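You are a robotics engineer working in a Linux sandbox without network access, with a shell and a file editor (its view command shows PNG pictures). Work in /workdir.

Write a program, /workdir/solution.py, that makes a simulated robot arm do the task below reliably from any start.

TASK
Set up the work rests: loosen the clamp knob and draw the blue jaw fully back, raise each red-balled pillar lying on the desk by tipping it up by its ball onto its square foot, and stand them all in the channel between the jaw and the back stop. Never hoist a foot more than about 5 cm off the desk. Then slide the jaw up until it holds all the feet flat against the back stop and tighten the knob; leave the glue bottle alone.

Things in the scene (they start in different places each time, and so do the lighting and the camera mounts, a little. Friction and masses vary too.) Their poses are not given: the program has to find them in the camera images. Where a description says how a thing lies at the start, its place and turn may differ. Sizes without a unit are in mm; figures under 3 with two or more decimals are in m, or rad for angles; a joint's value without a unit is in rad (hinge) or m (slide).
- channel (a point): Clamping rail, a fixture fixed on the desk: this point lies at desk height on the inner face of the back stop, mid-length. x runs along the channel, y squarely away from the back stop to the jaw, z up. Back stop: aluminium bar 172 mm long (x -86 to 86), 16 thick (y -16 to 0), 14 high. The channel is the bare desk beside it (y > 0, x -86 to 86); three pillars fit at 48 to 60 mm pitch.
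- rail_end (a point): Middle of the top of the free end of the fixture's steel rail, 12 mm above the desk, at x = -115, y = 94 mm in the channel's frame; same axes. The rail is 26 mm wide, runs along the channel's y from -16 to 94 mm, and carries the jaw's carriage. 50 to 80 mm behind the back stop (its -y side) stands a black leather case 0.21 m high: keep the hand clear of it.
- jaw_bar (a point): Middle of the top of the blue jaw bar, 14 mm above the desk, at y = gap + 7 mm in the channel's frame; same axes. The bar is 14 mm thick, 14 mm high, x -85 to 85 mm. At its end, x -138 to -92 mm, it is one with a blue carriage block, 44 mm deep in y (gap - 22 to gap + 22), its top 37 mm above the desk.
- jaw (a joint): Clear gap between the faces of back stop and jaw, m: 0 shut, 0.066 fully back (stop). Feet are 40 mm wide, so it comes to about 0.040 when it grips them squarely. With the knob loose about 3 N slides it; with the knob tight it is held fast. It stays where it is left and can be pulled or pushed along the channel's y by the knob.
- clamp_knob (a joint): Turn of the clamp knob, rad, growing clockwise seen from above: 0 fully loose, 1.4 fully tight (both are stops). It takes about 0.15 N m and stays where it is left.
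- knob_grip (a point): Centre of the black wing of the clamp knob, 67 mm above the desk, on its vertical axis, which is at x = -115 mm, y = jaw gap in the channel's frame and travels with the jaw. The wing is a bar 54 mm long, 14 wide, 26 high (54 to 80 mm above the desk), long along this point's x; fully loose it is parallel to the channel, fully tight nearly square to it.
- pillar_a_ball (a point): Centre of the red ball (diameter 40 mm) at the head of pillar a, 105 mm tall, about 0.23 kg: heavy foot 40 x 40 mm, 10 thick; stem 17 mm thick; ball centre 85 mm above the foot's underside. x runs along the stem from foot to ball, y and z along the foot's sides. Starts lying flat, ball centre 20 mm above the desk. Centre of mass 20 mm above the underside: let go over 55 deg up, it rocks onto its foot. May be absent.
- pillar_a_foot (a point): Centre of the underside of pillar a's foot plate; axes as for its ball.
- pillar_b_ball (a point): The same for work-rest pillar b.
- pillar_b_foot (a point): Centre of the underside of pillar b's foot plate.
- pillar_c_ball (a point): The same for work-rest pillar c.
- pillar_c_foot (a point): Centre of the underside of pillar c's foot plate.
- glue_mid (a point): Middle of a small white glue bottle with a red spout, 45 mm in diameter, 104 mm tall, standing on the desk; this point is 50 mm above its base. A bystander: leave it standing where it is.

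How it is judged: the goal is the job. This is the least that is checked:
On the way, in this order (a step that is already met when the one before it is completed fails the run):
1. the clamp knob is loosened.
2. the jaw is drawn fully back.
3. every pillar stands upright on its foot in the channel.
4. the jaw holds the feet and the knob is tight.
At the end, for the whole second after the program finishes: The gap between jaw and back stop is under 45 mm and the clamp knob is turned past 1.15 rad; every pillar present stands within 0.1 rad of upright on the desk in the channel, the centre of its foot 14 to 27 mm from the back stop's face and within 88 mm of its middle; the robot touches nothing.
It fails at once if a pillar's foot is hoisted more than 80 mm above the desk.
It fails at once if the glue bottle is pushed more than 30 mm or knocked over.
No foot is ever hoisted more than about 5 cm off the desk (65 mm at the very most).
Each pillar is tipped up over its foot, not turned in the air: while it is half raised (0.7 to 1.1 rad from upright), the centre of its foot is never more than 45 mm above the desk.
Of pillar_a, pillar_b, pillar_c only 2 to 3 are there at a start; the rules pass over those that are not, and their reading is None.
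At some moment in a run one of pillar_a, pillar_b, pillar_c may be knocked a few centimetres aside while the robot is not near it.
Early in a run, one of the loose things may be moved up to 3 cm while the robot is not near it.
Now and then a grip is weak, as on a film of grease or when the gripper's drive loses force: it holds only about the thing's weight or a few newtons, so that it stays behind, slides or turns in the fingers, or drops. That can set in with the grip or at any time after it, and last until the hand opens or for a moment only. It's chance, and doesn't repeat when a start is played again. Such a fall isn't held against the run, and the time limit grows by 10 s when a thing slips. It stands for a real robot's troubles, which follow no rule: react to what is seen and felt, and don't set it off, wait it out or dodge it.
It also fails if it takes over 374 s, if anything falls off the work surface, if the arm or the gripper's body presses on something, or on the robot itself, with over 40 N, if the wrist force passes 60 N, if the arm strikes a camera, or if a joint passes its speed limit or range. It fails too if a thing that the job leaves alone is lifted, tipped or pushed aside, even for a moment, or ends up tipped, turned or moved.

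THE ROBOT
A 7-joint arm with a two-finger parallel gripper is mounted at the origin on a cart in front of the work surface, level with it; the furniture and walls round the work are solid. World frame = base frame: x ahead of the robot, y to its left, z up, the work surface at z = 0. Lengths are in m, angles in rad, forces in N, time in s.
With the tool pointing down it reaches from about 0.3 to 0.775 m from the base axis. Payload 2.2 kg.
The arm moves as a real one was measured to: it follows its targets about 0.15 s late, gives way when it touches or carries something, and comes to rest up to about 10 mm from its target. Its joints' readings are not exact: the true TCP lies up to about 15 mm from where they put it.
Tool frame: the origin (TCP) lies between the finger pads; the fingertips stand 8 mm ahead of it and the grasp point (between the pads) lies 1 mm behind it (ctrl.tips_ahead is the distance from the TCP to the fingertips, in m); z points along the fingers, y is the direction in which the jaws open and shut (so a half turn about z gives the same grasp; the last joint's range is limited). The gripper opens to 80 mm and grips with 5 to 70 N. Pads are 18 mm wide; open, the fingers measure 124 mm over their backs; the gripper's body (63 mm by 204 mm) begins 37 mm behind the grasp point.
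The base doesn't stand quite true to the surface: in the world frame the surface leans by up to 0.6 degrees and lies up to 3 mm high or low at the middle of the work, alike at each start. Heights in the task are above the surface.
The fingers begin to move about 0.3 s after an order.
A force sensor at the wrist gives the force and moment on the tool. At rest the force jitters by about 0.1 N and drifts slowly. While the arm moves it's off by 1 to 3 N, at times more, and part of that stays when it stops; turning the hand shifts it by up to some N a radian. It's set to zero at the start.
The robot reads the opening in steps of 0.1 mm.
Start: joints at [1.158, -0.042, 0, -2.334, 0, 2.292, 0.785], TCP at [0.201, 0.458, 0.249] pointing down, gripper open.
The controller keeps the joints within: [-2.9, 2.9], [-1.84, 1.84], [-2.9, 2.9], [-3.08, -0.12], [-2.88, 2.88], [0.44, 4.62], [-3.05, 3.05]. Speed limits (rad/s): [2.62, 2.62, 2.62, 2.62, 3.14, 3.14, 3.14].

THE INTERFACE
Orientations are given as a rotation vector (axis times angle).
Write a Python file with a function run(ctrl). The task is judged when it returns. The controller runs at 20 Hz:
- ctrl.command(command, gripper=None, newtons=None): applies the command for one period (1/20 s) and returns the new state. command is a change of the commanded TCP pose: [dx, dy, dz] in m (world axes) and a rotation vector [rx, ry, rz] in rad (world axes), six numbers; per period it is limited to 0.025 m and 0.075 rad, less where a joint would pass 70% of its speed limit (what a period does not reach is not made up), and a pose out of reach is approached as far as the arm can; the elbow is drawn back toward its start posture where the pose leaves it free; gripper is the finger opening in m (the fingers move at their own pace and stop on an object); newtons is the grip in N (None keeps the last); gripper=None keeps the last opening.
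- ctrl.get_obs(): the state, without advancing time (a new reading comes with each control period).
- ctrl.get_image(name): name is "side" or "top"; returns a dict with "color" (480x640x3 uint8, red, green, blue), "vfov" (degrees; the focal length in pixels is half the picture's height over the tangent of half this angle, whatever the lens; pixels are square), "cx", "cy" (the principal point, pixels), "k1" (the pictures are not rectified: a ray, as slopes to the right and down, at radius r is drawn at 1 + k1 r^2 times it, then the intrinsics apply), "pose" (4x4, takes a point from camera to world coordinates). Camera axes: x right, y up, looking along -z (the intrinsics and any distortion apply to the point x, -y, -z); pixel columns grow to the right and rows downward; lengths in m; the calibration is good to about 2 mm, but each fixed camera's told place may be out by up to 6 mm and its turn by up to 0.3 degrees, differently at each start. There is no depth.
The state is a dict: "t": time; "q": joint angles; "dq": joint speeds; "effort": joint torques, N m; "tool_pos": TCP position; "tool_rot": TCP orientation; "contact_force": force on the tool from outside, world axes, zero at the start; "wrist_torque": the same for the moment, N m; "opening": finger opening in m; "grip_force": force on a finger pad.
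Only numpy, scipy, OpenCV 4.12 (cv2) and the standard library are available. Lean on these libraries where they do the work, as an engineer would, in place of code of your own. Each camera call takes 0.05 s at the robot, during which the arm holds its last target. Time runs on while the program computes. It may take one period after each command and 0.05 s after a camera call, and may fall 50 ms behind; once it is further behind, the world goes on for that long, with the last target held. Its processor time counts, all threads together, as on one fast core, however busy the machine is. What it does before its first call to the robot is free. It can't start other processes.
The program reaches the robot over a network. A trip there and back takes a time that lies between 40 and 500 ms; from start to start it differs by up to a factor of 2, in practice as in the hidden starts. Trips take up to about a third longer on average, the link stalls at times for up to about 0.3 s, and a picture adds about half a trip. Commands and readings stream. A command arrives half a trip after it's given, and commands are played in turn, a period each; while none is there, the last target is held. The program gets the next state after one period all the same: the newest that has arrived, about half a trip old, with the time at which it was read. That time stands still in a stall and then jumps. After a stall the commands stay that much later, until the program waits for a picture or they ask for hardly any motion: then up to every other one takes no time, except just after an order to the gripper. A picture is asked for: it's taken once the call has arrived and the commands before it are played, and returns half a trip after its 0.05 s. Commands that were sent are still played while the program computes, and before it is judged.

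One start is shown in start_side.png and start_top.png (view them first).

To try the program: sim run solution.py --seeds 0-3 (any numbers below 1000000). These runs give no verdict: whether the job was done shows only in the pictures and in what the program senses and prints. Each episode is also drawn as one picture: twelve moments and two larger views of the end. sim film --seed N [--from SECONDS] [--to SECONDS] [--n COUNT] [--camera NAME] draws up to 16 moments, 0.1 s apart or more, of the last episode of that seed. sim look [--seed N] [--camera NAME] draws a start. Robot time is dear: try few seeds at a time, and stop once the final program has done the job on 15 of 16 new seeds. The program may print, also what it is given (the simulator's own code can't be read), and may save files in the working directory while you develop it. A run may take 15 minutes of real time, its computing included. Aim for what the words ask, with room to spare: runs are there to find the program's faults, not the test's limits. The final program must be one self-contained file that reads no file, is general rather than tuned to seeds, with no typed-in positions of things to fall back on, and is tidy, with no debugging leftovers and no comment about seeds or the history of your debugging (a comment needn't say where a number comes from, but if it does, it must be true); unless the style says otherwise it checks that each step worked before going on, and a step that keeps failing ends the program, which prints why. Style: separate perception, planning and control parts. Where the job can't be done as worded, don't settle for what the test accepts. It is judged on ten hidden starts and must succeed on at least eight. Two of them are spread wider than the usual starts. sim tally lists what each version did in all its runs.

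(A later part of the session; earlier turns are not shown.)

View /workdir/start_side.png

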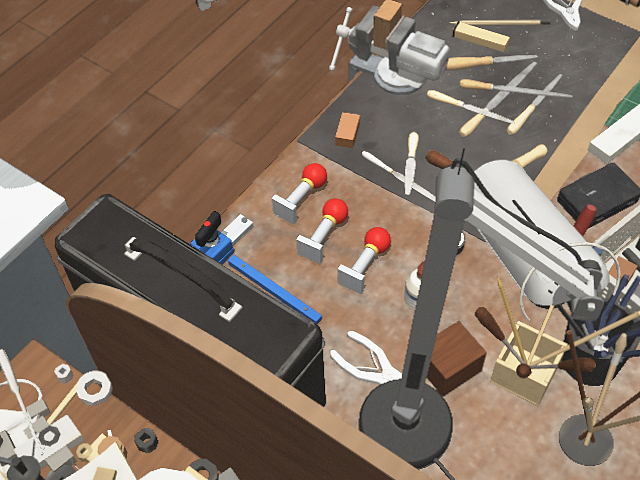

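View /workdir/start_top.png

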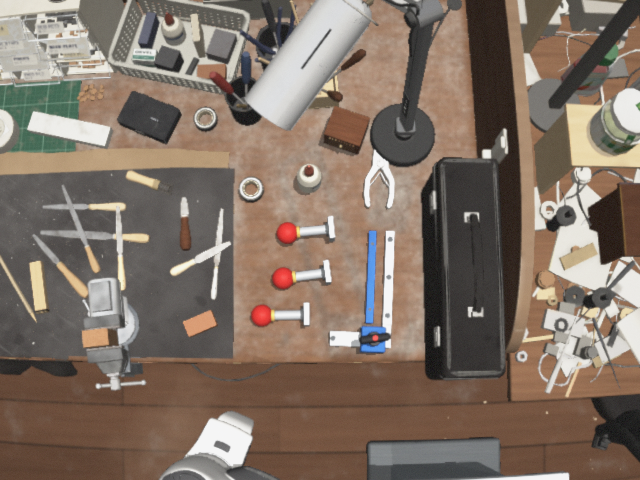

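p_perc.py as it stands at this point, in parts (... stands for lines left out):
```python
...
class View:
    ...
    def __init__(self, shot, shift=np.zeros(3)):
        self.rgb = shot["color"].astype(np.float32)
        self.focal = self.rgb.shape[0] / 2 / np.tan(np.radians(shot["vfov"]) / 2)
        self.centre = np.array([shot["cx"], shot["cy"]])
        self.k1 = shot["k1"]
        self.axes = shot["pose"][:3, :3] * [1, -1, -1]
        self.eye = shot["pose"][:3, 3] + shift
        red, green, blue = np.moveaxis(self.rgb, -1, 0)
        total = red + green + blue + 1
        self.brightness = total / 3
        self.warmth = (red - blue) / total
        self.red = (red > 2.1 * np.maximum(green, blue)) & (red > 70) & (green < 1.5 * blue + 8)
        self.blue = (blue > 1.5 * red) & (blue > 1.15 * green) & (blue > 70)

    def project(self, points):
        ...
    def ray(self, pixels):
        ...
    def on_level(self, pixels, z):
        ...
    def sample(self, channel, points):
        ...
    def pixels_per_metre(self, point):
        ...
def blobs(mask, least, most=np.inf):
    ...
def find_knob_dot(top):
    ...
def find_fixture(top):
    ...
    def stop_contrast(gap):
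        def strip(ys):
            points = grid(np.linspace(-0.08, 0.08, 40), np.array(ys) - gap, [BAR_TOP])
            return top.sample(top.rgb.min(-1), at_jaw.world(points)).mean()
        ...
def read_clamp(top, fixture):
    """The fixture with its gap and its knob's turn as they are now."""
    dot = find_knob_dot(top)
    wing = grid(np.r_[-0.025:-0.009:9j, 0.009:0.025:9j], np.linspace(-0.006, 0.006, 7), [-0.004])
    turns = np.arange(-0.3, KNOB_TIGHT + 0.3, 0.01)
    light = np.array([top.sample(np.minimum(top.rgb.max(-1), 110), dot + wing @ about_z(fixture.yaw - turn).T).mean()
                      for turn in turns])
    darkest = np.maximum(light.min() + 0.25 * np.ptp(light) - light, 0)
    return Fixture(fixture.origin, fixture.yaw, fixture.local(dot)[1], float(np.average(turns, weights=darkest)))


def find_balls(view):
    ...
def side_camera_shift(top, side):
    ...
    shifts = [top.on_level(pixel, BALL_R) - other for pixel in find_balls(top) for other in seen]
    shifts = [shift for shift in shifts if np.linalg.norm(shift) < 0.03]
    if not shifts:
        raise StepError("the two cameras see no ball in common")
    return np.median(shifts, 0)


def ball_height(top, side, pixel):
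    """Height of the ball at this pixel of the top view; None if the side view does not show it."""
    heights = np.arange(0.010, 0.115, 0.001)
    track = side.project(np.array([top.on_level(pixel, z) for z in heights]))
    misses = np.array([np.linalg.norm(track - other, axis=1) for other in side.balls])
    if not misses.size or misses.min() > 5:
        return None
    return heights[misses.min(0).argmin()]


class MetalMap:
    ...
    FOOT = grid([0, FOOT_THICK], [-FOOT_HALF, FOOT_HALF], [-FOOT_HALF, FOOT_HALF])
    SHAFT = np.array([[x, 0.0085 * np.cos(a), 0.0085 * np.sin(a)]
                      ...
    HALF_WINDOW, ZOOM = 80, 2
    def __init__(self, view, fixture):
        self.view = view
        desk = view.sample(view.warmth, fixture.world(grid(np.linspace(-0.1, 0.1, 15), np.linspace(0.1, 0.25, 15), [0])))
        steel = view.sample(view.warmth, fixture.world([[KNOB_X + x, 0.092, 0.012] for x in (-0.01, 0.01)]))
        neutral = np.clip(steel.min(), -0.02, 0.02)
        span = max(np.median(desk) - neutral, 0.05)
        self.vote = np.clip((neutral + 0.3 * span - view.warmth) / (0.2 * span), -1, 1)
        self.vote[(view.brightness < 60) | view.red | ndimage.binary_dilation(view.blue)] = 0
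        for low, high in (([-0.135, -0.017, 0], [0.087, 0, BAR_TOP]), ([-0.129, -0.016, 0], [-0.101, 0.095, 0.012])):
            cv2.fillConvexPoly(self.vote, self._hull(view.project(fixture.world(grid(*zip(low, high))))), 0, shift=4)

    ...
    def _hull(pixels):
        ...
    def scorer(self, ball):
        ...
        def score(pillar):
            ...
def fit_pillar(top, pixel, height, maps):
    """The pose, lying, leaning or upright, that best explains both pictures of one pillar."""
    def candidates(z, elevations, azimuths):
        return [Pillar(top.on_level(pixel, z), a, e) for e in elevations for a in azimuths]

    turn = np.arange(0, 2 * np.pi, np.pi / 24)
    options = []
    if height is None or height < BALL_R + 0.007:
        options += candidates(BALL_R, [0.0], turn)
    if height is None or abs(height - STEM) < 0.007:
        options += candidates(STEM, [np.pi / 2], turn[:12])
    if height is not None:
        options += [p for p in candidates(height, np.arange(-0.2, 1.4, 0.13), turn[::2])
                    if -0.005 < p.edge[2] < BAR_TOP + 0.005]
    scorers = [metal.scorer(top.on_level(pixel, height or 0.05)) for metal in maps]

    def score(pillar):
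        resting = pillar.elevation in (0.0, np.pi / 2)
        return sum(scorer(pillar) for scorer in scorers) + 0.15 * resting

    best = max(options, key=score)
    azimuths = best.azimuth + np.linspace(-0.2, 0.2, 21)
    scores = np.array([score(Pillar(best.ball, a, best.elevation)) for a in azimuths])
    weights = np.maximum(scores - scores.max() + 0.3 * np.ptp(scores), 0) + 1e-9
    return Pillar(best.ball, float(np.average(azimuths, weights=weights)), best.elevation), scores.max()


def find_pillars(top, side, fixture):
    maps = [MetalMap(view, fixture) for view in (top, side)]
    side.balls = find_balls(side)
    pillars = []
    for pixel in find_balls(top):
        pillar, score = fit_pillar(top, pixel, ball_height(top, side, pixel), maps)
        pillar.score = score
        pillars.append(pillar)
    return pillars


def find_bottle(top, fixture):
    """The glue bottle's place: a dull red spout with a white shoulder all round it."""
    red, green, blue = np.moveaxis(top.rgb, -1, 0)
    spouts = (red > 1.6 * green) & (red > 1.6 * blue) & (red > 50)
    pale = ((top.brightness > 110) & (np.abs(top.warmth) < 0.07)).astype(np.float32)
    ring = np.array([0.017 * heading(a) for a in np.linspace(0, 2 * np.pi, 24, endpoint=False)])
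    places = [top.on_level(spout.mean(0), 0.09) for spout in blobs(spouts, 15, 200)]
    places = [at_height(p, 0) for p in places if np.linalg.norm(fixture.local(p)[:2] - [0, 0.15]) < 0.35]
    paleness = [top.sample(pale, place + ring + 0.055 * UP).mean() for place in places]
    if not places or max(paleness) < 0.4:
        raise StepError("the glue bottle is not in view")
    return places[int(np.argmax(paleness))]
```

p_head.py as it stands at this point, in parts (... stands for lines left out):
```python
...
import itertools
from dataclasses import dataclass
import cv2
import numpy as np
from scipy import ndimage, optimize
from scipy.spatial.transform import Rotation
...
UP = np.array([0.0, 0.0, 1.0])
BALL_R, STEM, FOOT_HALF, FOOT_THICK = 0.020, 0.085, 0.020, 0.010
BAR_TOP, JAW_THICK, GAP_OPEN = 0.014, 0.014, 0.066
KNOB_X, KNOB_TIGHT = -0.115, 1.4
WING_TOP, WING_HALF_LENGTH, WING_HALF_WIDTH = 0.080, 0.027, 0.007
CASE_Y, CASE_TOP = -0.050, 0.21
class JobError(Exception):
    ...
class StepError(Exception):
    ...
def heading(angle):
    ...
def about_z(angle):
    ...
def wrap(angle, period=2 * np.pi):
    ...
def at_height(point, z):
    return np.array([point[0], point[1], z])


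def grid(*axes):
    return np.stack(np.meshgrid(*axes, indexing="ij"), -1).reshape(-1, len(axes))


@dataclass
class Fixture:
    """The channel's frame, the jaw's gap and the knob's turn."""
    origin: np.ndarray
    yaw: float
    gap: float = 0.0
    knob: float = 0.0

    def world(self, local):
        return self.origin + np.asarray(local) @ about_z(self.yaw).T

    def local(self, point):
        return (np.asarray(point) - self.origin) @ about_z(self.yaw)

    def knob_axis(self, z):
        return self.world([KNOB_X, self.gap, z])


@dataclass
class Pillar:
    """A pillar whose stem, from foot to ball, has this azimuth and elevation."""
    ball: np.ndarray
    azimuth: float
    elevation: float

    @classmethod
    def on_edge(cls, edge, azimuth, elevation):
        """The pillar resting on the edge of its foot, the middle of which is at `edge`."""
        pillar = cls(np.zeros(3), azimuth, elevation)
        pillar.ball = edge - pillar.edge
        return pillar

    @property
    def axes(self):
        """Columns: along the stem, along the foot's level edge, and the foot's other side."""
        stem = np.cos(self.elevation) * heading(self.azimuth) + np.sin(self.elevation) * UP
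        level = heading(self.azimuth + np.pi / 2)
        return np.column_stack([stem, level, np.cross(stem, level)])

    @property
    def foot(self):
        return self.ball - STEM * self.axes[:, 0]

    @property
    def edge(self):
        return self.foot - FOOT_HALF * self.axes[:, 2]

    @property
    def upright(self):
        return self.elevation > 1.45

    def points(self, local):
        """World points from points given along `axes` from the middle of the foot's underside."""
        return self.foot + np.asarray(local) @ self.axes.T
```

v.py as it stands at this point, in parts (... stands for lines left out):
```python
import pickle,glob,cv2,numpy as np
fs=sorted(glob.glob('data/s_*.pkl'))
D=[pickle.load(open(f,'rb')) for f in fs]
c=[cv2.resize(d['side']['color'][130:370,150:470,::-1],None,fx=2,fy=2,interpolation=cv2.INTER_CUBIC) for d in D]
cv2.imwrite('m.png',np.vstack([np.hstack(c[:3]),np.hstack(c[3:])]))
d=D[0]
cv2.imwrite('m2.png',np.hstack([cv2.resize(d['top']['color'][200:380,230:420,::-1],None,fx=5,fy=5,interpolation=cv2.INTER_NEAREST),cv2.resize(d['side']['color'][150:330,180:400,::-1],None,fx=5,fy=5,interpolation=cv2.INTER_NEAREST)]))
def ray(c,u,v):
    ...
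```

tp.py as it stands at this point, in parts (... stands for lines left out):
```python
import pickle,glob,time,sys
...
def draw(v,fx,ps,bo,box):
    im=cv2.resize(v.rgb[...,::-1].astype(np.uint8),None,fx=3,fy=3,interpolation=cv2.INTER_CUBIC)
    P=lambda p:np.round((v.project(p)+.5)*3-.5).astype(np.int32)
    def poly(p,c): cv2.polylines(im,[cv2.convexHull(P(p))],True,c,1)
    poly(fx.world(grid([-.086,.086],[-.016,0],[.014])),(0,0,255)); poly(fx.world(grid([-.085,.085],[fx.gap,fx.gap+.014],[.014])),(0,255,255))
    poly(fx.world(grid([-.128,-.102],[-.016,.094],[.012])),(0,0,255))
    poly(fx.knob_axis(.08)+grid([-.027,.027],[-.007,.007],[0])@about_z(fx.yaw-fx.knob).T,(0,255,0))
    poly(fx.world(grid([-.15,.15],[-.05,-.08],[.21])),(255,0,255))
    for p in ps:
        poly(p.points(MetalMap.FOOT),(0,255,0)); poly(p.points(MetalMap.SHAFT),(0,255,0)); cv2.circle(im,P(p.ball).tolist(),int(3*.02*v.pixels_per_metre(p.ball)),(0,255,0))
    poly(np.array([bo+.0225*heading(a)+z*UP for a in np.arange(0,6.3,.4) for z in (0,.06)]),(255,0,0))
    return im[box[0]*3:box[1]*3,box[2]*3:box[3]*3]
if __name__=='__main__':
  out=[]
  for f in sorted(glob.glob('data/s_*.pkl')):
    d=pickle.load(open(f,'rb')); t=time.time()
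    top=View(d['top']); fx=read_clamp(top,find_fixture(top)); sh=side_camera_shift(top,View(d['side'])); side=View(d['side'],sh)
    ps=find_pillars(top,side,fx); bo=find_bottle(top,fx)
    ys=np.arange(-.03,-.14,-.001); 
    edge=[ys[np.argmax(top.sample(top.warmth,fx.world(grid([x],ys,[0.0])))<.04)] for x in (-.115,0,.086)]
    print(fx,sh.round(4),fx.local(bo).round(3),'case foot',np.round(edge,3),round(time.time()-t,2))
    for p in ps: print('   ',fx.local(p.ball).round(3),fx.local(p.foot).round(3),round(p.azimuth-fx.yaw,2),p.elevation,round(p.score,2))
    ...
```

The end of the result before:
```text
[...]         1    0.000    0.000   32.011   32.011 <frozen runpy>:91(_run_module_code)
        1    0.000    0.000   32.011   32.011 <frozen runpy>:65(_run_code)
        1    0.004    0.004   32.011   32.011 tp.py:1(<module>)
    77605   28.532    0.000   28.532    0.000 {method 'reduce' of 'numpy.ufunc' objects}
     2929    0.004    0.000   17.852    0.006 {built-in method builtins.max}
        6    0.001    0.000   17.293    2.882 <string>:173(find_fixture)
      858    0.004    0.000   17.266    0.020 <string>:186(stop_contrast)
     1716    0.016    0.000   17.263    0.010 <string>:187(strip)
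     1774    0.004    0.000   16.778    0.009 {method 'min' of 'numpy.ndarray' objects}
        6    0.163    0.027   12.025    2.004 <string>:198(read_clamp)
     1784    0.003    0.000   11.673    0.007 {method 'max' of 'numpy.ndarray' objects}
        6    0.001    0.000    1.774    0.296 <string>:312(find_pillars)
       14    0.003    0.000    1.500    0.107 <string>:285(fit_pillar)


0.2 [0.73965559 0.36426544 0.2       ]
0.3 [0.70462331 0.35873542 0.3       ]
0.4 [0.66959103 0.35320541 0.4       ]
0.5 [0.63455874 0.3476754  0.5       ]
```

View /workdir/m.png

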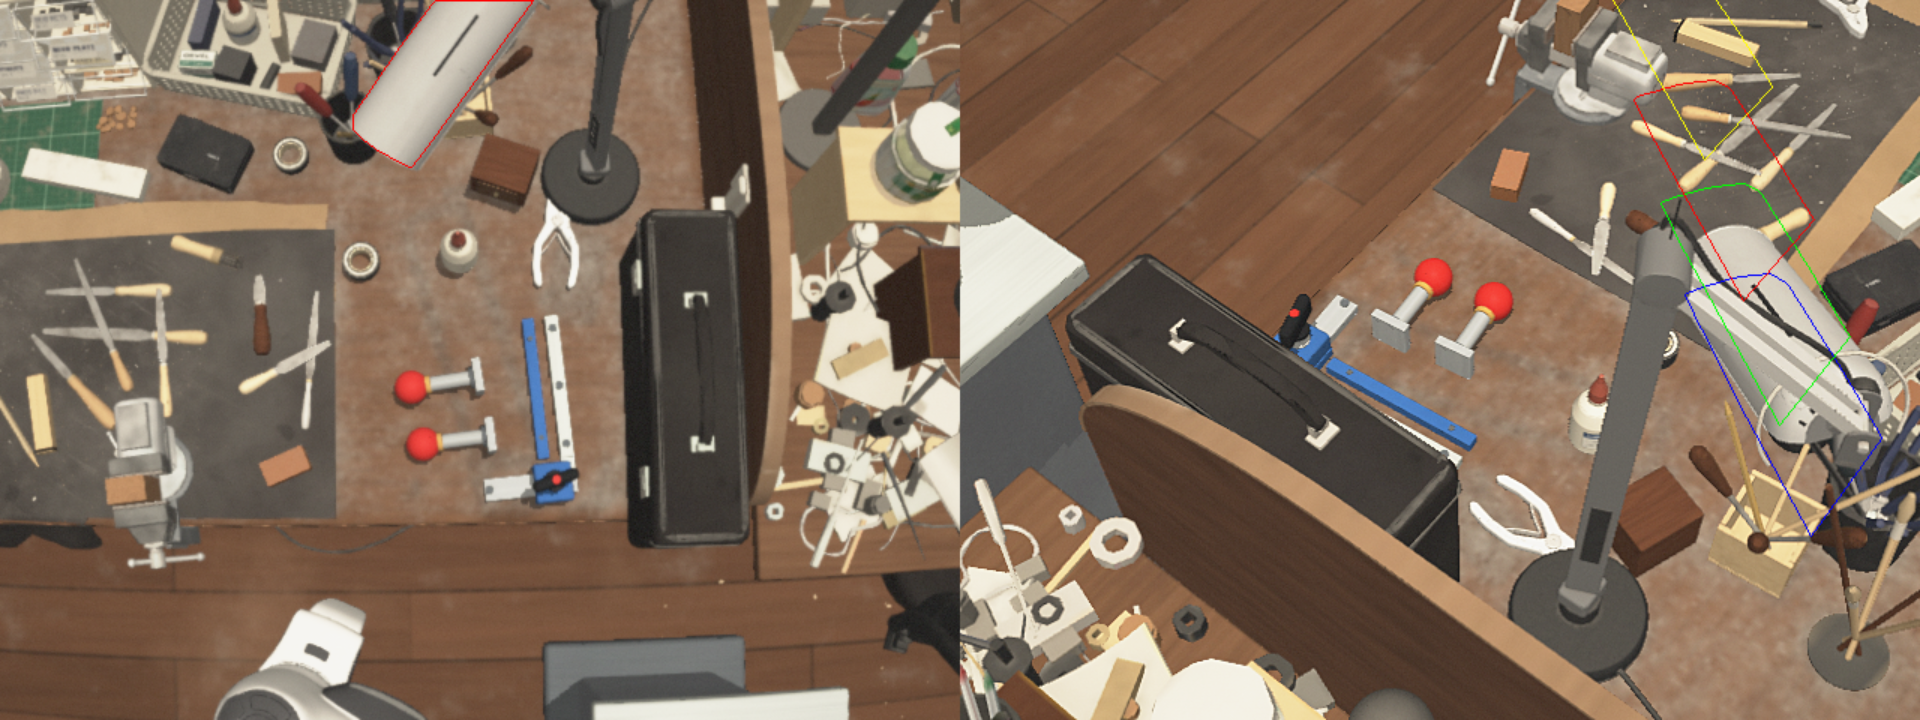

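```bash
cd /workdir; python3 - <<'E'
s=open('p_perc.py').read()
s=s.replace("top.sample(top.rgb.min(-1), at_jaw","top.sample(top.whiteness, at_jaw")
s=s.replace("        self.warmth =","        self.whiteness = np.minimum(np.minimum(red, green), blue)\n        self.warmth =")
s=s.replace("""    light = np.array([top.sample(np.minimum(top.rgb.max(-1), 110), dot + wing @ about_z(fixture.yaw - turn).T).mean()
                      for turn in turns])""","""    light = np.array([top.sample(shade, dot + wing @ about_z(fixture.yaw - turn).T).mean() for turn in turns])""")
s=s.replace("    turns = np.arange(-0.3","    shade = np.minimum(top.rgb.max(-1), 110)\n    turns = np.arange(-0.3")
s=s.replace("def ball_height(top, side, pixel):","def ball_height(top, side, pixel, side_balls):").replace("for other in side.balls]","for other in side_balls]")
a=s.index("def find_pillars"); b=s.index("def find_bottle")
s=s[:a]+'''def find_pillars(top, side, fixture):
    maps = [MetalMap(view, fixture) for view in (top, side)]
    side_balls = find_balls(side)
    return [fit_pillar(top, pixel, ball_height(top, side, pixel, side_balls), maps) for pixel in find_balls(top)]


'''+s[b:]
s=s.replace("best.elevation), scores.max()","best.elevation)").replace("view.brightness < 60","view.brightness < 75")
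s+='''@dataclass
class Scene:
    fixture: Fixture
    pillars: list
    bottle: np.ndarray

    def without(self, pillar):
        return Scene(self.fixture, [p for p in self.pillars if p is not pillar], self.bottle)


class Cameras:
    """Turns a pair of pictures into a Scene. The first look fixes the things that never change."""

    def __init__(self, ctrl):
        self.ctrl = ctrl
        self.frame = self.side_shift = self.count = None

    def look(self):
        top, side_shot = View(self.ctrl.get_image("top")), self.ctrl.get_image("side")
        if self.frame is None:
            self.side_shift = side_camera_shift(top, View(side_shot))
            self.frame = find_fixture(top)
        fixture = read_clamp(top, self.frame)
        pillars = find_pillars(top, View(side_shot, self.side_shift), fixture)
        self.count = max(self.count or 2, len(pillars))
        if len(pillars) < self.count:
            raise StepError(f"only {len(pillars)} of {self.count} pillars are in view")
        return Scene(fixture, pillars, find_bottle(top, fixture))


'''
open('p_perc.py','w').write(s)
E
sed -i 's/,round(p.score,2)//' tp.py
cat > p_plan.py <<'E'
# ------------------------------------------------------------------------------------------
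# Planning
# ------------------------------------------------------------------------------------------
SLOTS = (0.064, 0.006, -0.052)      # along the channel; leaves the fingers room at the knob
SLOT_Y = 0.032
CARRY_LIFT = 0.026                  # foot above the desk while it is carried over the jaw
TRAVEL_Z = 0.145                    # fingertips clear of standing pillars
BALL_OPENING = 0.062
RELEASE_OPENING = 0.052
DRAG_ELEVATION = 0.45
PIVOT_ELEVATION = 0.85              # the ball pivots in the fingers up to here, then the hand turns too
FINGERTIPS = grid([-0.009, 0.009], [-0.010, 0.010], [0.008])    # corners, fingers shut, tool frame


def hand(yaw, lean):
    """Tool orientation: the fingers shut along `yaw`; the wrist leans to the left of that."""
    down = np.array([[0, 1, 0], [1, 0, 0], [0, 0, -1.0]])
    return about_z(yaw) @ Rotation.from_rotvec([-lean, 0, 0]).as_matrix() @ down


def tip_reach(rotation, direction):
    """How far the shut fingertips stand out from the TCP in a direction."""
    return np.max(FINGERTIPS @ rotation.T @ direction)


def hand_points(opening):
    """Points on the fingers, the gripper's body and the wrist, in the tool frame."""
    fingers = [[x, side * (opening / 2 + y), z]
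               for z, thick in ((0.008, 0.010), (-0.001, 0.013), (-0.012, 0.017), (-0.025, 0.022))
               for x in (-0.010, 0, 0.010) for y in (0, thick) for side in (-1, 1)]
    across, along = np.linspace(-0.0315, 0.0315, 5), np.linspace(-0.102, 0.102, 13)
    body = np.vstack([grid(across, along, [-0.038]), grid(across[[0, -1]], along[::2], [-0.07, -0.105]),
                      grid(across[1:-1], along[[0, -1]], [-0.06, -0.085])])
    wrist = [0.055 * heading(a) - z * UP for a in np.arange(8) * np.pi / 4 for z in (0.14, 0.2, 0.26)]
    return np.vstack([fingers, body, wrist])


PILLAR_POINTS = np.vstack([grid([0, FOOT_THICK], *[np.linspace(-FOOT_HALF, FOOT_HALF, 4)] * 2),
                           grid([0.03, 0.05], [-0.007, 0.007], [-0.007, 0.007]),
                           [STEM, 0, 0] + BALL_R * np.vstack([np.eye(3), -np.eye(3)])])


class Obstacles:
    """The scene as rounded boxes, each with the clearance wanted from it and its importance."""
    HARD = 10.0

    def __init__(self, scene):
        fixture, gap, boxes = scene.fixture, scene.fixture.gap, []

        def add(centre, axes, half, radius=0.0, margin=0.008, weight=1.0):
            boxes.append((centre, axes, half, radius, margin, weight))

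        def add_fixed(low, high, **options):
            low, high = np.array(low), np.array(high)
            add(fixture.world((low + high) / 2), about_z(fixture.yaw), (high - low) / 2, **options)

        add_fixed([-0.135, -0.016, -0.05], [0.086, 0, BAR_TOP])
        add_fixed([-0.085, gap, -0.05], [0.085, gap + JAW_THICK, BAR_TOP])
        add_fixed([-0.128, -0.016, -0.05], [-0.102, 0.094, 0.012])
        add_fixed([-0.138, gap - 0.022, -0.05], [-0.092, gap + 0.022, 0.037])
        add(fixture.knob_axis(0.06), about_z(fixture.yaw - fixture.knob), [WING_HALF_LENGTH, WING_HALF_WIDTH, 0.02])
        add_fixed([-0.3, -0.3, -0.05], [0.3, CASE_Y, CASE_TOP], margin=0.015, weight=self.HARD)
        add(scene.bottle, np.eye(3), [0, 0, 0.058], radius=0.023, margin=0.022, weight=self.HARD)
        add(scene.bottle, np.eye(3), [0, 0, 0.094], radius=0.011, margin=0.022, weight=self.HARD)
        for pillar in scene.pillars:
            add(pillar.ball, np.eye(3), [0, 0, 0], radius=BALL_R)
            add(pillar.points([0.04, 0, 0]), pillar.axes, [0.03, 0, 0], radius=0.009)
            add(pillar.points([FOOT_THICK / 2, 0, 0]), pillar.axes, [FOOT_THICK / 2, FOOT_HALF, FOOT_HALF])
        self.centre, self.axes, self.half, self.radius, self.margin, self.weight = map(np.array, zip(*boxes))

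    def clearances(self, points):
        """Least distance of the points from each obstacle."""
        excess = np.abs((points[None] - self.centre[:, None]) @ self.axes) - self.half[:, None]
        x, y, z = np.moveaxis(excess, -1, 0)
        outside = np.sqrt(np.maximum(x, 0) ** 2 + np.maximum(y, 0) ** 2 + np.maximum(z, 0) ** 2)
        return (outside + np.minimum(np.maximum(np.maximum(x, y), z), 0)).min(1) - self.radius

    def cost(self, points):
        """0 with all the clearance wanted, about 1 per grazed obstacle, infinite at case or bottle."""
        clearances = self.clearances(points)
        if np.any(clearances[self.weight == self.HARD] < 0.003):
            return np.inf
        return float(self.weight @ np.maximum(1 - clearances / self.margin, 0) ** 2)


@dataclass
class Hold:
    """A pillar held by its ball, with the hand's yaw and lean."""
    pillar: Pillar
    yaw: float
    lean: float

    @property
    def rotation(self):
        return hand(self.yaw, self.lean)

    @property
    def tcp(self):
        return self.pillar.ball + 0.001 * self.rotation[:, 2]

    def hand_points(self, shape, lift=0.0):
        return self.tcp + lift * UP + shape @ self.rotation.T

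    def blend(self, other, share):
        def mix(a, b):
            return a + share * (b - a)
        first, last = self.pillar, other.pillar
        pillar = Pillar.on_edge(mix(first.edge, last.edge), mix(first.azimuth, last.azimuth),
                                mix(first.elevation, last.elevation))
        return Hold(pillar, mix(self.yaw, other.yaw), mix(self.lean, other.lean))


HAND_OPEN, HAND_HOLDING, HAND_RELEASING = (hand_points(w) for w in (BALL_OPENING, 2 * BALL_R, RELEASE_OPENING))


def access_cost(obstacles, hold, shape):
    """Cost of the open hand at a ball and on its way down to it or up from it."""
    return max(obstacles.cost(hold.hand_points(shape, lift)) for lift in (-0.003, 0.025, 0.05))


def path_cost(obstacles, holds, bound=np.inf):
    """Cost of moving hand and pillar through these holds; gives up once it passes `bound`."""
    total = 0.0
    for start, end in zip(holds, holds[1:]):
        travel = max(np.linalg.norm(end.pillar.foot - start.pillar.foot), np.linalg.norm(end.tcp - start.tcp),
                     0.1 * abs(end.yaw - start.yaw))
        count = int(travel / 0.015) + 1
        for i in range(1, count + 1):
            hold = start.blend(end, i / count)
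            total += 0.5 * obstacles.cost(np.vstack([hold.hand_points(HAND_HOLDING), hold.pillar.points(PILLAR_POINTS)]))
            if total >= bound:
                return np.inf
    return total


def cheapest(obstacles, options):
    """The cheapest of (base cost, holds) options with its path's cost added, as (cost, holds)."""
    best = (np.inf, None)
    for base, holds in sorted(options, key=lambda option: option[0])[:150]:
        if base >= best[0]:
            break
        cost = base + path_cost(obstacles, holds, best[0] - base)
        if cost < best[0]:
            best = (cost, holds)
    return best


def plan_raise(scene, pillar):
    """Holds that draw a lying pillar to a clear place and tip it up there over its foot's edge."""
    fixture, obstacles = scene.fixture, Obstacles(scene.without(pillar))
    yaw = fixture.yaw + wrap(pillar.azimuth - np.pi / 2 - fixture.yaw, np.pi)
    side = np.sign(np.cos(pillar.azimuth - np.pi / 2 - yaw))    # +1 if a positive lean is away from the foot
    places = fixture.world(grid(np.arange(-0.12, 0.05, 0.015), np.arange(0.12, 0.21, 0.015), [0]))
    places = [at_height(pillar.foot - FOOT_HALF * heading(pillar.azimuth), 0), *places]
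    turns = (0.0, wrap(fixture.yaw - yaw, np.pi))

    sites = []
    for place, turn in itertools.product(places, turns):
        standing = Pillar(place + STEM * UP, pillar.azimuth + turn, np.pi / 2)
        x, y, _ = fixture.local(place)
        if y < 0.115 or not -0.13 < x < 0.05:
            continue
        crowding = obstacles.cost(standing.points(PILLAR_POINTS * [1, 1.4, 1.4]))
        behind_knob = max(-0.06 - x, 0)
        cost = crowding + 6 * np.linalg.norm(standing.edge - pillar.edge) + 0.3 * abs(turn) + 5 * behind_knob
        sites.append((cost, standing, turn))
    sites.sort(key=lambda site: site[0])

    options = []
    for lean, preference in ((0.6, 0.0), (0.3, 0.3), (0.0, 0.6), (-0.35, 1.0)):
        first = Hold(pillar, yaw, side * lean)
        at_grip = preference + 2 * access_cost(obstacles, first, HAND_OPEN)
        for cost, standing, turn in sites[:60] if np.isfinite(at_grip) else []:
            holds = [first] + [Hold(Pillar.on_edge(standing.edge, standing.azimuth, elevation), yaw + turn, first.lean)
                               for elevation in (max(DRAG_ELEVATION, min(pillar.elevation, PIVOT_ELEVATION)), PIVOT_ELEVATION)]
            holds.append(Hold(standing, yaw + turn, side * (lean - 0.6)))
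            if pillar.edge[2] > 0.005 or fixture.local(pillar.edge)[1] < fixture.gap:
                holds[1:1] = lift_over_bars(first, holds[1])
            options.append((at_grip + cost, holds))
    return cheapest(obstacles, options)


def lift_over_bars(first, last):
    """Holds that take a fallen pillar's foot just over the bars."""
    return [Hold(Pillar.on_edge(at_height(hold.pillar.edge, BAR_TOP + 0.008), hold.pillar.azimuth, hold.pillar.elevation),
                 hold.yaw, hold.lean) for hold in (first, last)]


def plan_carry(scene, pillar, slot):
    """Holds that lift a standing pillar just over the jaw and bring it square above a slot."""
    fixture, obstacles = scene.fixture, Obstacles(scene.without(pillar))
    turn = wrap(fixture.yaw - pillar.azimuth, np.pi / 2)
    goal = fixture.world([slot, SLOT_Y, 0])
    x, y, _ = fixture.local(pillar.ball)
    detours = [[]] + [[fixture.world([a, b, 0])] for a, b in ((slot, y), (x, 0.1), (slot, 0.11), (x, SLOT_Y))]

    options = []
    for end_yaw, lean in itertools.product((0, 0.35, -0.35, 0.6, -0.6), (0.2, 0.5)):
        def hold(place, lift, share):
            standing = Pillar(at_height(place, STEM + lift), pillar.azimuth + share * turn, np.pi / 2)
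            return Hold(standing, fixture.yaw + end_yaw - (1 - share) * turn, lean)
        first, last = hold(pillar.ball, 0, 0), hold(goal, 0, 1)
        base = (2 * access_cost(obstacles, first, HAND_OPEN) + 2 * access_cost(obstacles, last, HAND_RELEASING)
                + 0.2 * abs(end_yaw) + 0.3 * lean)
        for detour, (lift, penalty) in itertools.product(detours, ((CARRY_LIFT, 0), (0.046, 3))):
            holds = [first, hold(pillar.ball, lift, 0), *[hold(p, lift, 0.5) for p in detour], hold(goal, lift, 1)]
            options.append((base + penalty + 0.1 * len(detour), holds))
    return cheapest(obstacles, options)


def is_seated(fixture, pillar):
    """Whether a pillar stands in the channel, square enough for the jaw to take it."""
    x, y, _ = fixture.local(pillar.ball)
    square = abs(wrap(pillar.azimuth - fixture.yaw, np.pi / 2)) < 0.22 or fixture.gap < 0.044
    return pillar.upright and square and SLOTS[-1] - 0.009 < x < SLOTS[0] + 0.009 and 0.015 < y < fixture.gap - 0.015


def free_slots(scene):
    places = [scene.fixture.local(point) for p in scene.pillars for point in (p.ball, p.foot)]
    taken = [x for x, y, _ in places if y < GAP_OPEN + 0.005]
    return [slot for slot in SLOTS if all(abs(slot - x) > 0.049 for x in taken)]


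def plan_pillar_move(scene):
    """The next move of a pillar, as ("raise" or "carry", holds)."""
    fixture = scene.fixture
    loose = [p for p in scene.pillars if not is_seated(fixture, p)]
    seated = [p for p in scene.pillars if is_seated(fixture, p)]
    if len(free_slots(Scene(fixture, seated, scene.bottle))) < len(loose):
        loose += [p for p in seated if min(abs(fixture.local(p.ball)[0] - slot) for slot in SLOTS) > 0.008]

    moves = []
    for pillar in loose:
        in_channel = fixture.local(pillar.foot)[1] < GAP_OPEN + JAW_THICK / 2
        if pillar.elevation > 1.1:
            for slot in free_slots(scene.without(pillar))[:1]:
                cost, holds = plan_carry(scene, pillar, slot)
                moves.append((cost - 5 - 5 * in_channel, "carry", holds))
    if not any(cost < -2 for cost, _, _ in moves):
        for pillar in loose:
            if pillar.elevation <= 1.1:
                cost, holds = plan_raise(scene, pillar)
                moves.append((cost, "raise", holds))
    cost, kind, holds = min(moves, key=lambda move: move[0], default=(np.inf, None, None))
    if not np.isfinite(cost):
        raise StepError("no pillar can be moved with the hand clear of the case and the bottle")
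    return kind, holds


E
cat > p_ctrl.py <<'E'
# ------------------------------------------------------------------------------------------
# Control
# ------------------------------------------------------------------------------------------
PERIOD = 0.05
LAG_STEPS = 9           # periods between an order and the reading that shows it
FORCE_LIMIT = 32.0


def turn_between(start, end):
    return Rotation.from_matrix(end @ start.T).as_rotvec()


def turned(rotation, rotvec):
    return Rotation.from_rotvec(rotvec).as_matrix() @ rotation


class Arm:
    """Motion and touch primitives. The arm is soft and has friction, so a slowly integrated
    trim is added to the goal pose; `offset` is the arm's reading minus the true place."""

    def __init__(self, ctrl):
        self.ctrl = ctrl
        self.obs = ctrl.get_obs()
        self.offset = np.zeros(3)
        self.goal, self.goal_rotation = self.position, self.rotation
        self.home = self.position, self.rotation
        self.sent, self.sent_rotation = self.position, self.rotation
        self.trim, self.turn_trim = np.zeros(3), np.zeros(3)
        self.force_zero = np.zeros(3)
        self.holding = False
        self.fresh = False

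    @property
    def position(self):
        return self.obs["tool_pos"] - self.offset

    @property
    def rotation(self):
        return Rotation.from_rotvec(self.obs["tool_rot"]).as_matrix()

    @property
    def force(self):
        return self.obs["contact_force"] - self.force_zero

    @property
    def opening(self):
        return self.obs["opening"]

    def tick(self, gripper=None, newtons=None, guarded=True):
        """Sends one period's command and checks the force and the grip."""
        target = self.goal + self.offset + self.trim
        rotation = turned(self.goal_rotation, self.turn_trim)
        shift, turn = target - self.sent, turn_between(self.sent_rotation, rotation)
        shift *= min(1, 0.02 / (np.linalg.norm(shift) + 1e-12))
        turn *= min(1, 0.06 / (np.linalg.norm(turn) + 1e-12))
        before = self.obs["t"]
        self.obs = self.ctrl.command(np.r_[shift, turn], gripper, newtons)
        self.sent, self.sent_rotation = self.sent + shift, turned(self.sent_rotation, turn)
        self.fresh = self.obs["t"] > before
        if guarded and np.linalg.norm(self.force) > FORCE_LIMIT:
            raise StepError("the hand ran into something")
        if guarded and self.holding and self.opening < self.holding - 0.004:
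            raise StepError("the thing slipped from the fingers")

    def wait(self, seconds, **options):
        for _ in range(round(seconds / PERIOD)):
            self.tick(**options)

    def correct(self, skip=None, gain=1.6):
        """Integrates the pose error into the trim, except along the direction `skip`."""
        error, turn_error = self.goal - self.position, turn_between(self.rotation, self.goal_rotation)
        if skip is not None:
            error -= skip * (error @ skip)
        if self.fresh:
            self.trim = np.clip(self.trim + gain * PERIOD * error, -0.02, 0.02)
            self.turn_trim = np.clip(self.turn_trim + gain * PERIOD * turn_error, -0.08, 0.08)
        return np.linalg.norm(error), np.linalg.norm(turn_error)

    def settle(self, tolerance=0.0015, timeout=2.0, skip=None):
        """Lets the arm arrive, then trims it onto the goal."""
        self.wait(LAG_STEPS * PERIOD)
        for _ in range(round(timeout / PERIOD)):
            error, turn_error = self.correct(skip)
            if error < tolerance and turn_error < 15 * tolerance:
                break
            self.tick()

    def follow(self, pose_at, seconds, guarded=True):
        """Moves the goal smoothly along pose_at(share), share running from 0 to 1."""
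        steps = max(int(np.ceil(seconds / PERIOD)), 1)
        for i in range(1, steps + 1):
            share = i / steps
            self.goal, self.goal_rotation = pose_at(share * share * (3 - 2 * share))
            self.tick(guarded=guarded)

    def move(self, position, rotation=None, speed=0.22, guarded=True):
        start, start_rotation = self.goal, self.goal_rotation
        turn = turn_between(start_rotation, start_rotation if rotation is None else rotation)
        seconds = 0.2 + max(np.linalg.norm(position - start) / speed, np.linalg.norm(turn) / 0.7)
        self.follow(lambda s: (start + s * (position - start), turned(start_rotation, s * turn)), seconds, guarded)

    def advance(self, direction, distance, newtons, speed=0.02):
        """Moves straight on until the hand has gone `distance` or is resisted with `newtons`.
        Returns whether it was resisted."""
        start, order = self.position, 0.0
        while (self.position - start) @ direction < distance - 0.3 * speed:
            if -self.force @ direction > newtons:
                return True
            if order > distance + 0.04:
                raise StepError("the arm does not follow")
            if self.fresh:
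                self.goal = self.goal + speed * PERIOD * direction
                order += speed * PERIOD
            self.correct(skip=direction, gain=1.0)
            self.tick()
        return False

    def touch(self, direction, distance, what, newtons=4.0, speed=0.015):
        """Feels for a surface and returns where the TCP is when it rests on it."""
        self.zero_force()
        if not self.advance(direction, distance, newtons, speed):
            raise StepError(f"{what} was not felt where it was expected")
        self.wait(0.3)
        return self.position

    def relax(self, guarded=True):
        """Takes the strain off the arm by making the goal where it is."""
        self.goal, self.goal_rotation = self.position, self.rotation
        self.trim, self.turn_trim = np.zeros(3), np.zeros(3)
        self.tick(guarded=guarded)

    def zero_force(self):
        self.force_zero = self.obs["contact_force"].copy()

    def shift_offset(self, change):
        self.offset = self.offset + change
        self.goal = self.goal - change

    def set_fingers(self, opening, newtons=None):
        self.holding = False
        self.tick(opening, newtons, guarded=False)

    def await_fingers(self, give=False):
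        """Waits until the fingers are at rest; with `give` the hand yields along their line."""
        openings = []
        while len(openings) < 12 or (np.ptp(openings[-4:]) > 0.0003 and len(openings) < 70):
            line = self.rotation[:, 1]
            push = self.force @ line
            if give and self.fresh and abs(push) > 2:
                self.goal = self.goal + line * np.clip(push, -15, 15) * 0.00007
            self.tick(guarded=give)
            if self.fresh:
                openings.append(self.opening)

    def grip(self, width, newtons, what, slack=0.004):
        self.zero_force()
        self.set_fingers(0.0, newtons)
        self.await_fingers(give=True)
        if abs(self.opening - width) > slack:
            raise StepError(f"the fingers closed to {self.opening * 1000:.0f} mm on {what}")
        self.holding = min(self.opening, width)

    def release(self, opening):
        self.set_fingers(opening)
        self.await_fingers()

    def rise(self, z=TRAVEL_Z):
        self.trim = np.zeros(3)
        self.move(at_height(self.goal, max(z, self.goal[2])), speed=0.15, guarded=False)

    def go_above(self, position, rotation, opening, height):
        """Brings the hand to rest `height` above a pose. Low hovers are entered from the robot's side."""
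        self.set_fingers(opening)
        hover = position + height * UP
        if self.goal[2] > TRAVEL_Z and hover[2] < 0.09:
            self.move(at_height(hover - 0.05 * at_height(hover, 0) / np.hypot(*hover[:2]), 0.13), rotation, speed=0.28)
        self.move(hover, rotation)
        self.settle(0.002)
        if abs(self.opening - opening) > 0.003:
            self.await_fingers()
        self.zero_force()

    def lower_to(self, position, what):
        if self.advance(-UP, self.position[2] - position[2], 6.0, speed=0.04):
            raise StepError(f"the fingers landed on something above {what}")
        self.goal = position
        self.settle()

    def park(self):
        """Clears both cameras' view of the work."""
        if self.goal[2] < self.home[0][2] - 0.02:
            self.rise(0.13)
            self.trim, self.turn_trim = np.zeros(3), np.zeros(3)
            self.move(*self.home, speed=0.28, guarded=False)
            self.wait(0.1, guarded=False)
            self.zero_force()


E
cat > p_job.py <<'E'
# ------------------------------------------------------------------------------------------
# The job
# ------------------------------------------------------------------------------------------
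KNOB_LOOSE_BELOW, KNOB_TIGHT_ABOVE = 0.2, 1.27
GAP_OPEN_ABOVE, GAP_HOLDING_BELOW = 0.062, 0.043
KNOB_GRIP_Z = 0.071
KNOB_LEAN = 0.42        # keeps the gripper's body off the case and the balls
TIME_LIMIT = 365.0
ATTEMPTS = {"feel": 3, "loosen": 5, "draw": 5, "raise": 8, "carry": 9, "close": 4, "tighten": 4, "look": 4}


def feel_knob(arm, fixture):
    """Finds the arm's offset from the camera's world on the tight knob: across, down and along."""
    yaw = fixture.yaw - fixture.knob + np.pi / 2
    across, along = heading(yaw), heading(yaw + np.pi / 2)
    rotation = hand(yaw, 0.12)
    spot = fixture.knob_axis(0.065) + 0.006 * along

    arm.go_above(spot, rotation, 0.08, 0.05)
    arm.lower_to(spot, "the knob")
    arm.grip(2 * WING_HALF_WIDTH, 40, "the knob's wing")
    arm.wait(0.3)
    arm.shift_offset(across * ((arm.position - spot) @ across))
    arm.goal = spot
    arm.release(0.035)
    arm.rise(0.112)

    arm.go_above(spot, rotation, 0.0, 0.047)
    top = arm.touch(-UP, 0.05, "the top of the knob")[2] - tip_reach(rotation, -UP)
    arm.shift_offset((top - WING_TOP) * UP)
    arm.relax()
    arm.rise(0.1)

    beyond = fixture.knob_axis(0.074) + (WING_HALF_LENGTH + 0.036) * along
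    arm.move(at_height(beyond, 0.1), rotation)
    arm.move(beyond, speed=0.08)
    arm.settle(0.003)
    end = (arm.touch(-along, 0.055, "the end of the knob") - fixture.knob_axis(0)) @ along + 0.0
    arm.shift_offset((end - tip_reach(rotation, -along) - WING_HALF_LENGTH) * along)
    arm.relax()
    arm.move(arm.goal + 0.008 * along)
    arm.rise(0.1)


def pusher_pose(fixture, rotation, wing_angle, radius, side):
    """TCP at which the shut fingertips' corner meets the wing `radius` out from the knob's axis.
    The wing points along `wing_angle` in the channel's frame; `side` is +1 on its anticlockwise side."""
    wing = fixture.yaw + wing_angle
    contact = fixture.knob_axis(0) + radius * heading(wing) + side * WING_HALF_WIDTH * heading(wing + np.pi / 2)
    line = rotation[:, 1]
    flank = np.cross(UP, line)
    return at_height(contact + tip_reach(rotation, -line) * line + tip_reach(rotation, -flank) * flank, KNOB_GRIP_Z)


def loosen_knob(arm, fixture):
    """Pushes the wing's outer end round with the shut fingertips. Turning it in a grip would
    swing the gripper's long body into the case."""
    rotation = hand(fixture.yaw, 0.25)
    wing = np.pi - fixture.knob
    start = pusher_pose(fixture, rotation, wing, 0.017, -1) + 0.009 * heading(fixture.yaw + wing - np.pi / 2)
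    arm.go_above(start, rotation, 0.0, 0.028)
    arm.lower_to(start, "the knob")
    if wing < 2.45:
        way = pusher_pose(fixture, rotation, 2.55, 0.021, -1) - start
        arm.advance(way / np.linalg.norm(way), np.linalg.norm(way), 22.0)
        arm.goal = start + way
        arm.trim += 0.008 * way / np.linalg.norm(way)
    backward = -heading(fixture.yaw + np.pi / 2)
    arm.advance(backward, fixture.local(arm.position)[1] - 0.005, 16.0)
    arm.wait(0.3)
    arm.relax()
    arm.move(arm.goal - 0.006 * backward)


def slide_jaw(arm, fixture, gap, newtons):
    """Grips the loose wing by its ends and slides the jaw towards `gap` until it is resisted."""
    spot = fixture.knob_axis(KNOB_GRIP_Z)
    arm.go_above(spot, hand(fixture.yaw - max(fixture.knob, 0), KNOB_LEAN), 0.074, 0.035)
    arm.lower_to(spot, "the knob")
    arm.grip(2 * WING_HALF_LENGTH, 40, "the knob's ends")
    arm.move(arm.goal, hand(fixture.yaw, KNOB_LEAN))
    direction = np.sign(gap - fixture.gap) * heading(fixture.yaw + np.pi / 2)
    stopped = arm.advance(direction, abs(gap - fixture.gap) + 0.012, newtons, speed=0.022)
    arm.wait(0.4)
    arm.relax()
    arm.release(0.068)
    if not stopped:
        raise StepError("the jaw met no stop")


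def tighten_knob(arm, fixture):
    """Starts the wing with a push, which also keeps the jaw on the feet, then turns it home in a grip."""
    rotation = hand(fixture.yaw + 0.55, KNOB_LEAN)
    backward = -heading(fixture.yaw + np.pi / 2)
    if fixture.knob < 0.6:
        start = pusher_pose(fixture, rotation, -fixture.knob, 0.018, 1) - 0.009 * backward
        way = pusher_pose(fixture, rotation, -0.75, 0.018, 1) - start
        arm.go_above(start, rotation, 0.0, 0.03)
        arm.lower_to(start, "the knob")
        arm.advance(way / np.linalg.norm(way), np.linalg.norm(way), 22.0)
        arm.wait(0.4)
        arm.relax()
        arm.move(arm.goal - 0.004 * backward)
        arm.rise(0.104)
    spot = fixture.knob_axis(KNOB_GRIP_Z)
    yaw = min(0.55, np.pi / 2 - fixture.knob)
    arm.go_above(spot, hand(fixture.yaw + yaw, KNOB_LEAN), 0.058, 0.033)
    arm.lower_to(spot, "the knob")
    arm.grip(2 * WING_HALF_WIDTH, 40, "the knob's wing")
    arm.move(arm.goal + 0.008 * backward)
    arm.move(arm.goal, hand(fixture.yaw + np.pi / 2 - KNOB_TIGHT - 0.12, KNOB_LEAN))
    arm.wait(0.8)
    arm.relax()
    arm.release(0.032)


def move_held(arm, start, end, speed, sink=0.0):
    def pose_at(share):
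        hold = start.blend(end, share)
        return hold.tcp - sink * UP, hold.rotation
    seconds = max(np.linalg.norm(end.tcp - start.tcp) / speed, abs(end.yaw - start.yaw) / 0.6,
                  abs(end.lean - start.lean) / 0.45)
    arm.follow(pose_at, seconds + 0.2)


def raise_pillar(arm, holds):
    """Takes a lying pillar by its ball and tips it up with its foot's edge on the desk."""
    first = holds[0]
    arm.go_above(first.tcp, first.rotation, BALL_OPENING, 0.045)
    arm.lower_to(first.tcp, "the ball")
    arm.grip(2 * BALL_R, 10, "the ball")
    arm.trim = np.zeros(3)
    for start, end in zip(holds, holds[1:]):
        move_held(arm, start, end, 0.06)
    arm.settle(0.003, 1.0, skip=UP)
    arm.advance(-UP, 0.008, 2.0, speed=0.012)
    arm.release(BALL_OPENING)


def carry_pillar(arm, holds):
    """Lifts a standing pillar just over the jaw and sets it down in its slot."""
    first = holds[0]
    arm.go_above(first.tcp, first.rotation, BALL_OPENING, TRAVEL_Z - STEM)
    arm.lower_to(first.tcp, "the ball")
    arm.grip(2 * BALL_R, 30, "the ball")
    arm.trim = 0.004 * UP
    move_held(arm, first, holds[1], 0.05)
    arm.settle(0.003, 1.0)
    if arm.force[2] > -0.8:
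        raise StepError("the pillar's weight is not felt")
    for start, end in zip(holds[1:], holds[2:]):
        move_held(arm, start, end, 0.08)
    arm.settle()
    arm.touch(-UP, holds[-1].pillar.foot[2] + 0.012, "the desk", newtons=3.5, speed=0.018)
    arm.release(RELEASE_OPENING)


def next_step(scene):
    """What to do in this scene, as (name, function of the arm); None once the job is done."""
    fixture = scene.fixture
    loosen = "loosen", lambda arm: loosen_knob(arm, fixture)
    if all(is_seated(fixture, pillar) for pillar in scene.pillars):
        if fixture.gap < GAP_HOLDING_BELOW:
            return None if fixture.knob > KNOB_TIGHT_ABOVE else ("tighten", lambda arm: tighten_knob(arm, fixture))
        if fixture.knob > KNOB_LOOSE_BELOW:
            return loosen
        return "close", lambda arm: slide_jaw(arm, fixture, 2 * FOOT_HALF, 17.0)
    if fixture.gap < GAP_OPEN_ABOVE:
        if fixture.knob > KNOB_LOOSE_BELOW:
            return loosen
        return "draw", lambda arm: slide_jaw(arm, fixture, GAP_OPEN, 13.0)
    kind, holds = plan_pillar_move(scene)
    return kind, lambda arm: (raise_pillar if kind == "raise" else carry_pillar)(arm, holds)


def do_job(ctrl):
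    """Looks, does the step that the scene calls for, and looks again to see whether it worked."""
    arm, cameras = Arm(ctrl), Cameras(ctrl)
    attempts = dict.fromkeys(ATTEMPTS, 0)
    offset_known, trouble = False, "it had no effect"
    while True:
        arm.park()
        try:
            scene = cameras.look()
            step = next_step(scene) if offset_known else ("feel", lambda arm: feel_knob(arm, scene.fixture))
        except StepError as error:
            step, trouble = ("look", lambda arm: arm.wait(1.0)), str(error)
        if step is None:
            return
        name, action = step
        attempts[name] += 1
        if attempts[name] > ATTEMPTS[name]:
            raise JobError(f"the step '{name}' keeps failing: {trouble}")
        if arm.obs["t"] > TIME_LIMIT:
            raise JobError("time is up")
        print(f"{arm.obs['t']:5.1f} s: {name}")
        try:
            action(arm)
            offset_known |= name == "feel"
        except StepError as error:
            trouble = str(error)
            print(f"{arm.obs['t']:5.1f} s: {name} failed: {trouble}")
            arm.relax(guarded=False)
            arm.release(min(max(arm.opening + 0.015, RELEASE_OPENING), 0.08))


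def run(ctrl):
    try:
        do_job(ctrl)
        print("Done: the pillars stand clamped in the channel.")
    except JobError as error:
        print(f"Stopped: {error}.")
E
cat > dbg.py <<'E'

# ---- development instrumentation ----
import pickle, time, os, traceback
_LOG=[]; _IMS=[]; _A=[None]
def _f(v,k=1000,n=1): return np.round(np.asarray(v,float)*k,n).tolist()
_tick=Arm.tick
def tick(self,*a,**k):
    _A[0]=self
    try: _tick(self,*a,**k)
    finally: _LOG.append((self.obs['t'],self.goal.copy(),self.position,self.trim.copy(),self.force,self.obs['wrist_torque'],self.opening,self.obs['grip_force'],turn_between(self.goal_rotation,self.rotation)))
Arm.tick=tick
_FX=[None]
def _wrapm(n):
    f=getattr(Arm,n)
    def g(self,*a,**k):
        r=f(self,*a,**k); fx=_FX[0]
        if VERB: print(f"   {self.obs['t']:.1f} {n} pos",_f(fx.local(self.position)),'err',_f(self.position-self.goal),'F',_f(self.force,1),'Tz',round(self.obs['wrist_torque'][2],2),'op',round(self.opening*1e3,1),r if n=='advance' else '', _f(self.offset) if n=='shift_offset' else '')
        elif n=='shift_offset': print('   offset',_f(self.offset))
        return r
    setattr(Arm,n,g)
for n in ('advance','grip','release','lower_to','shift_offset','go_above'): _wrapm(n)
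_look=Cameras.look
def look(self):
    c=self.ctrl; shots={}
    class P:
        def get_image(s,n): shots[n]=c.get_image(n); return shots[n]
    self.ctrl=P()
    try: s=_look(self)
    finally: self.ctrl=c; _IMS.append(shots)
    fx=s.fixture; _FX[0]=fx
    print(f"  look gap {fx.gap*1e3:.1f} knob {fx.knob:.2f}",' '.join(f"{_f(fx.local(p.ball),n=0)} az {wrap(p.azimuth-fx.yaw,np.pi/2 if p.upright else 2*np.pi):.2f} el {p.elevation:.2f} |" for p in s.pillars),'bottle',_f(fx.local(s.bottle)[:2],n=0))
    return s
Cameras.look=look
_ppm=plan_pillar_move
def plan_pillar_move(s):
    t=time.process_time(); k,h=_ppm(s); fx=s.fixture
    print('  plan',k,_f(fx.local(h[0].pillar.ball),n=0),'->',_f(fx.local(h[-1].pillar.ball),n=0),'n',len(h),'yaw',round(h[0].yaw-fx.yaw,2),round(h[-1].yaw-fx.yaw,2),'lean',h[0].lean,'cpu',round(time.process_time()-t,1))
    return k,h
_run=run
def run(ctrl):
    try: _run(ctrl)
    except Exception: print(traceback.format_exc())
    finally:
        n='/workdir/data/r_%d.pkl'%(time.time_ns()//1000%10**9); pickle.dump((_LOG,_IMS),open(n,'wb')); print(n)
E
cat > mk.sh <<'E'
cat p_head.py p_perc.py p_plan.py p_ctrl.py p_job.py > solution.py
(cat solution.py; echo "VERB=${1:-0}"; cat dbg.py) > dev.py
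E
sh mk.sh 1; cat > tplan.py <<'E'
from solution import *
import pickle,glob,time
class C:
    def __init__(s,d): s.d=d
    def get_image(s,n): return s.d[n]
for f in sorted(glob.glob('data/s_*.pkl')):
    t=time.time(); s=Cameras(C(pickle.load(open(f,'rb')))).look(); fx=s.fixture; fx.gap=.066; fx.knob=0; print('look',time.time()-t)
    while not all(is_seated(fx,p) for p in s.pillars):
        t=time.time(); k,h=plan_pillar_move(s); p=min(s.pillars,key=lambda p:np.linalg.norm(p.ball-h[0].pillar.ball)); ob=Obstacles(s.without(p))
        print('  ',k,(fx.local(p.ball)*1e3).round(),(fx.local(h[-1].pillar.ball)*1e3).round(),len(h),'yaw',round(h[0].yaw-fx.yaw,2),round(h[-1].yaw-fx.yaw,2),'lean',h[0].lean,'cost',round(path_cost(ob,h),2),round(access_cost(ob,h[0],HAND_OPEN),2),'t',round(time.time()-t,2))
        q=h[-1].pillar; s=Scene(fx,s.without(p).pillars+[Pillar(at_height(q.ball,STEM),q.azimuth,np.pi/2)],s.bottle)
E
python3 tplan.py
```

```text
look 0.3281283378601074
   raise [ 47. 205.  20.] [ 15. 120.  85.] 4 yaw -0.32 0.0 lean 0.6 cost 0.0 0.0 t 0.3
   carry [ 15. 120.  85.] [ 64.  32. 111.] 3 yaw 0.0 0.0 lean 0.2 cost 0.0 0.0 t 0.01
   raise [-47. 236.  20.] [-27. 133.  85.] 4 yaw 0.19 0.19 lean 0.6 cost 0.0 0.77 t 0.2
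   carry [-27. 133.  85.] [  6.  32. 111.] 3 yaw 0.79 0.6 lean 0.5 cost 0.0 0.0 t 0.01
   raise [-116.  232.   20.] [-105.  135.   85.] 4 yaw -0.01 -0.01 lean 0.6 cost 0.0 0.0 t 0.1
   carry [-105.  135.   85.] [-52.  32. 111.] 4 yaw 0.59 0.6 lean 0.5 cost 0.0 0.0 t 0.02
look 0.23657703399658203
   raise [ 15. 168.  20.] [ 15. 120.  85.] 4 yaw 0.05 0.05 lean 0.6 cost 0.0 0.26 t 0.19
   carry [ 15. 120.  85.] [ 64.  32. 111.] 3 yaw -0.3 -0.35 lean 0.2 cost 0.0 0.0 t 0.01
   raise [-53. 161.  20.] [-45. 120.  85.] 4 yaw 0.02 0.02 lean 0.6 cost 0.0 0.0 t 0.1
   carry [-45. 120.  85.] [  6.  32. 111.] 3 yaw 0.62 0.6 lean 0.5 cost 0.0 0.0 t 0.01
look 0.24391531944274902
   raise [-74. 155.  20.] [-60. 150.  85.] 4 yaw 0.17 0.17 lean 0.6 cost 0.17 0.0 t 0.22
   carry [-60. 150.  85.] [ 64.  32. 111.] 3 yaw 0.17 0.0 lean 0.2 cost 0.08 0.0 t 0.02
   raise [ 28. 172.  20.] [ 45. 135.  85.] 4 yaw 0.49 0.49 lean 0.6 cost 0.0 0.0 t 0.1
   carry [ 45. 135.  85.] [  6.  32. 111.] 3 yaw 1.09 0.6 lean 0.5 cost 0.0 0.0 t 0.01
look 0.2422187328338623
   raise [-101.  214.   20.] [-60. 135.  85.] 4 yaw 0.41 0.41 lean 0.6 cost 0.0 0.0 t 0.2
   carry [-60. 135.  85.] [ 64.  32. 111.] 4 yaw 0.41 0.0 lean 0.2 cost 0.08 0.0 t 0.06
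   raise [ -3. 161.  20.] [ 15. 120.  85.] 4 yaw 0.24 0.24 lean 0.6 cost 0.01 0.0 t 0.1
   carry [ 15. 120.  85.] [  6.  32. 111.] 3 yaw 0.84 0.6 lean 0.5 cost 0.0 0.0 t 0.01
look 0.31187939643859863
   raise [-137.  191.   20.] [-60. 135.  85.] 4 yaw 0.36 0.36 lean 0.6 cost 0.0 0.0 t 0.3
   carry [-60. 135.  85.] [ 64.  32. 111.] 4 yaw 0.36 0.0 lean 0.2 cost 0.05 0.0 t 0.04
   raise [-18. 179.  20.] [ 15. 135.  85.] 4 yaw 0.37 0.37 lean 0.6 cost 0.0 0.0 t 0.2
   carry [ 15. 135.  85.] [  6.  32. 111.] 3 yaw 0.97 0.6 lean 0.5 cost 0.0 0.0 t 0.01
   raise [ 61. 165.  20.] [ 45. 120.  85.] 4 yaw 0.22 0.0 lean 0.6 cost 0.0 0.0 t 0.1
   carry [ 45. 120.  85.] [-52.  32. 111.] 4 yaw 0.6 0.6 lean 0.5 cost 0.0 0.0 t 0.02
look 0.2319197654724121
   raise [-33. 222.  20.] [-33. 117.  85.] 4 yaw -0.0 -0.0 lean 0.6 cost 0.0 0.0 t 0.19
   carry [-33. 117.  85.] [ 64.  32. 111.] 3 yaw -0.0 0.0 lean 0.2 cost 0.0 0.0 t 0.01
   raise [-131.  219.   20.] [-60. 135.  85.] 4 yaw 0.51 0.51 lean 0.6 cost 0.0 0.0 t 0.1
   carry [-60. 135.  85.] [  6.  32. 111.] 3 yaw 1.11 0.6 lean 0.5 cost 0.0 0.0 t 0.01
```

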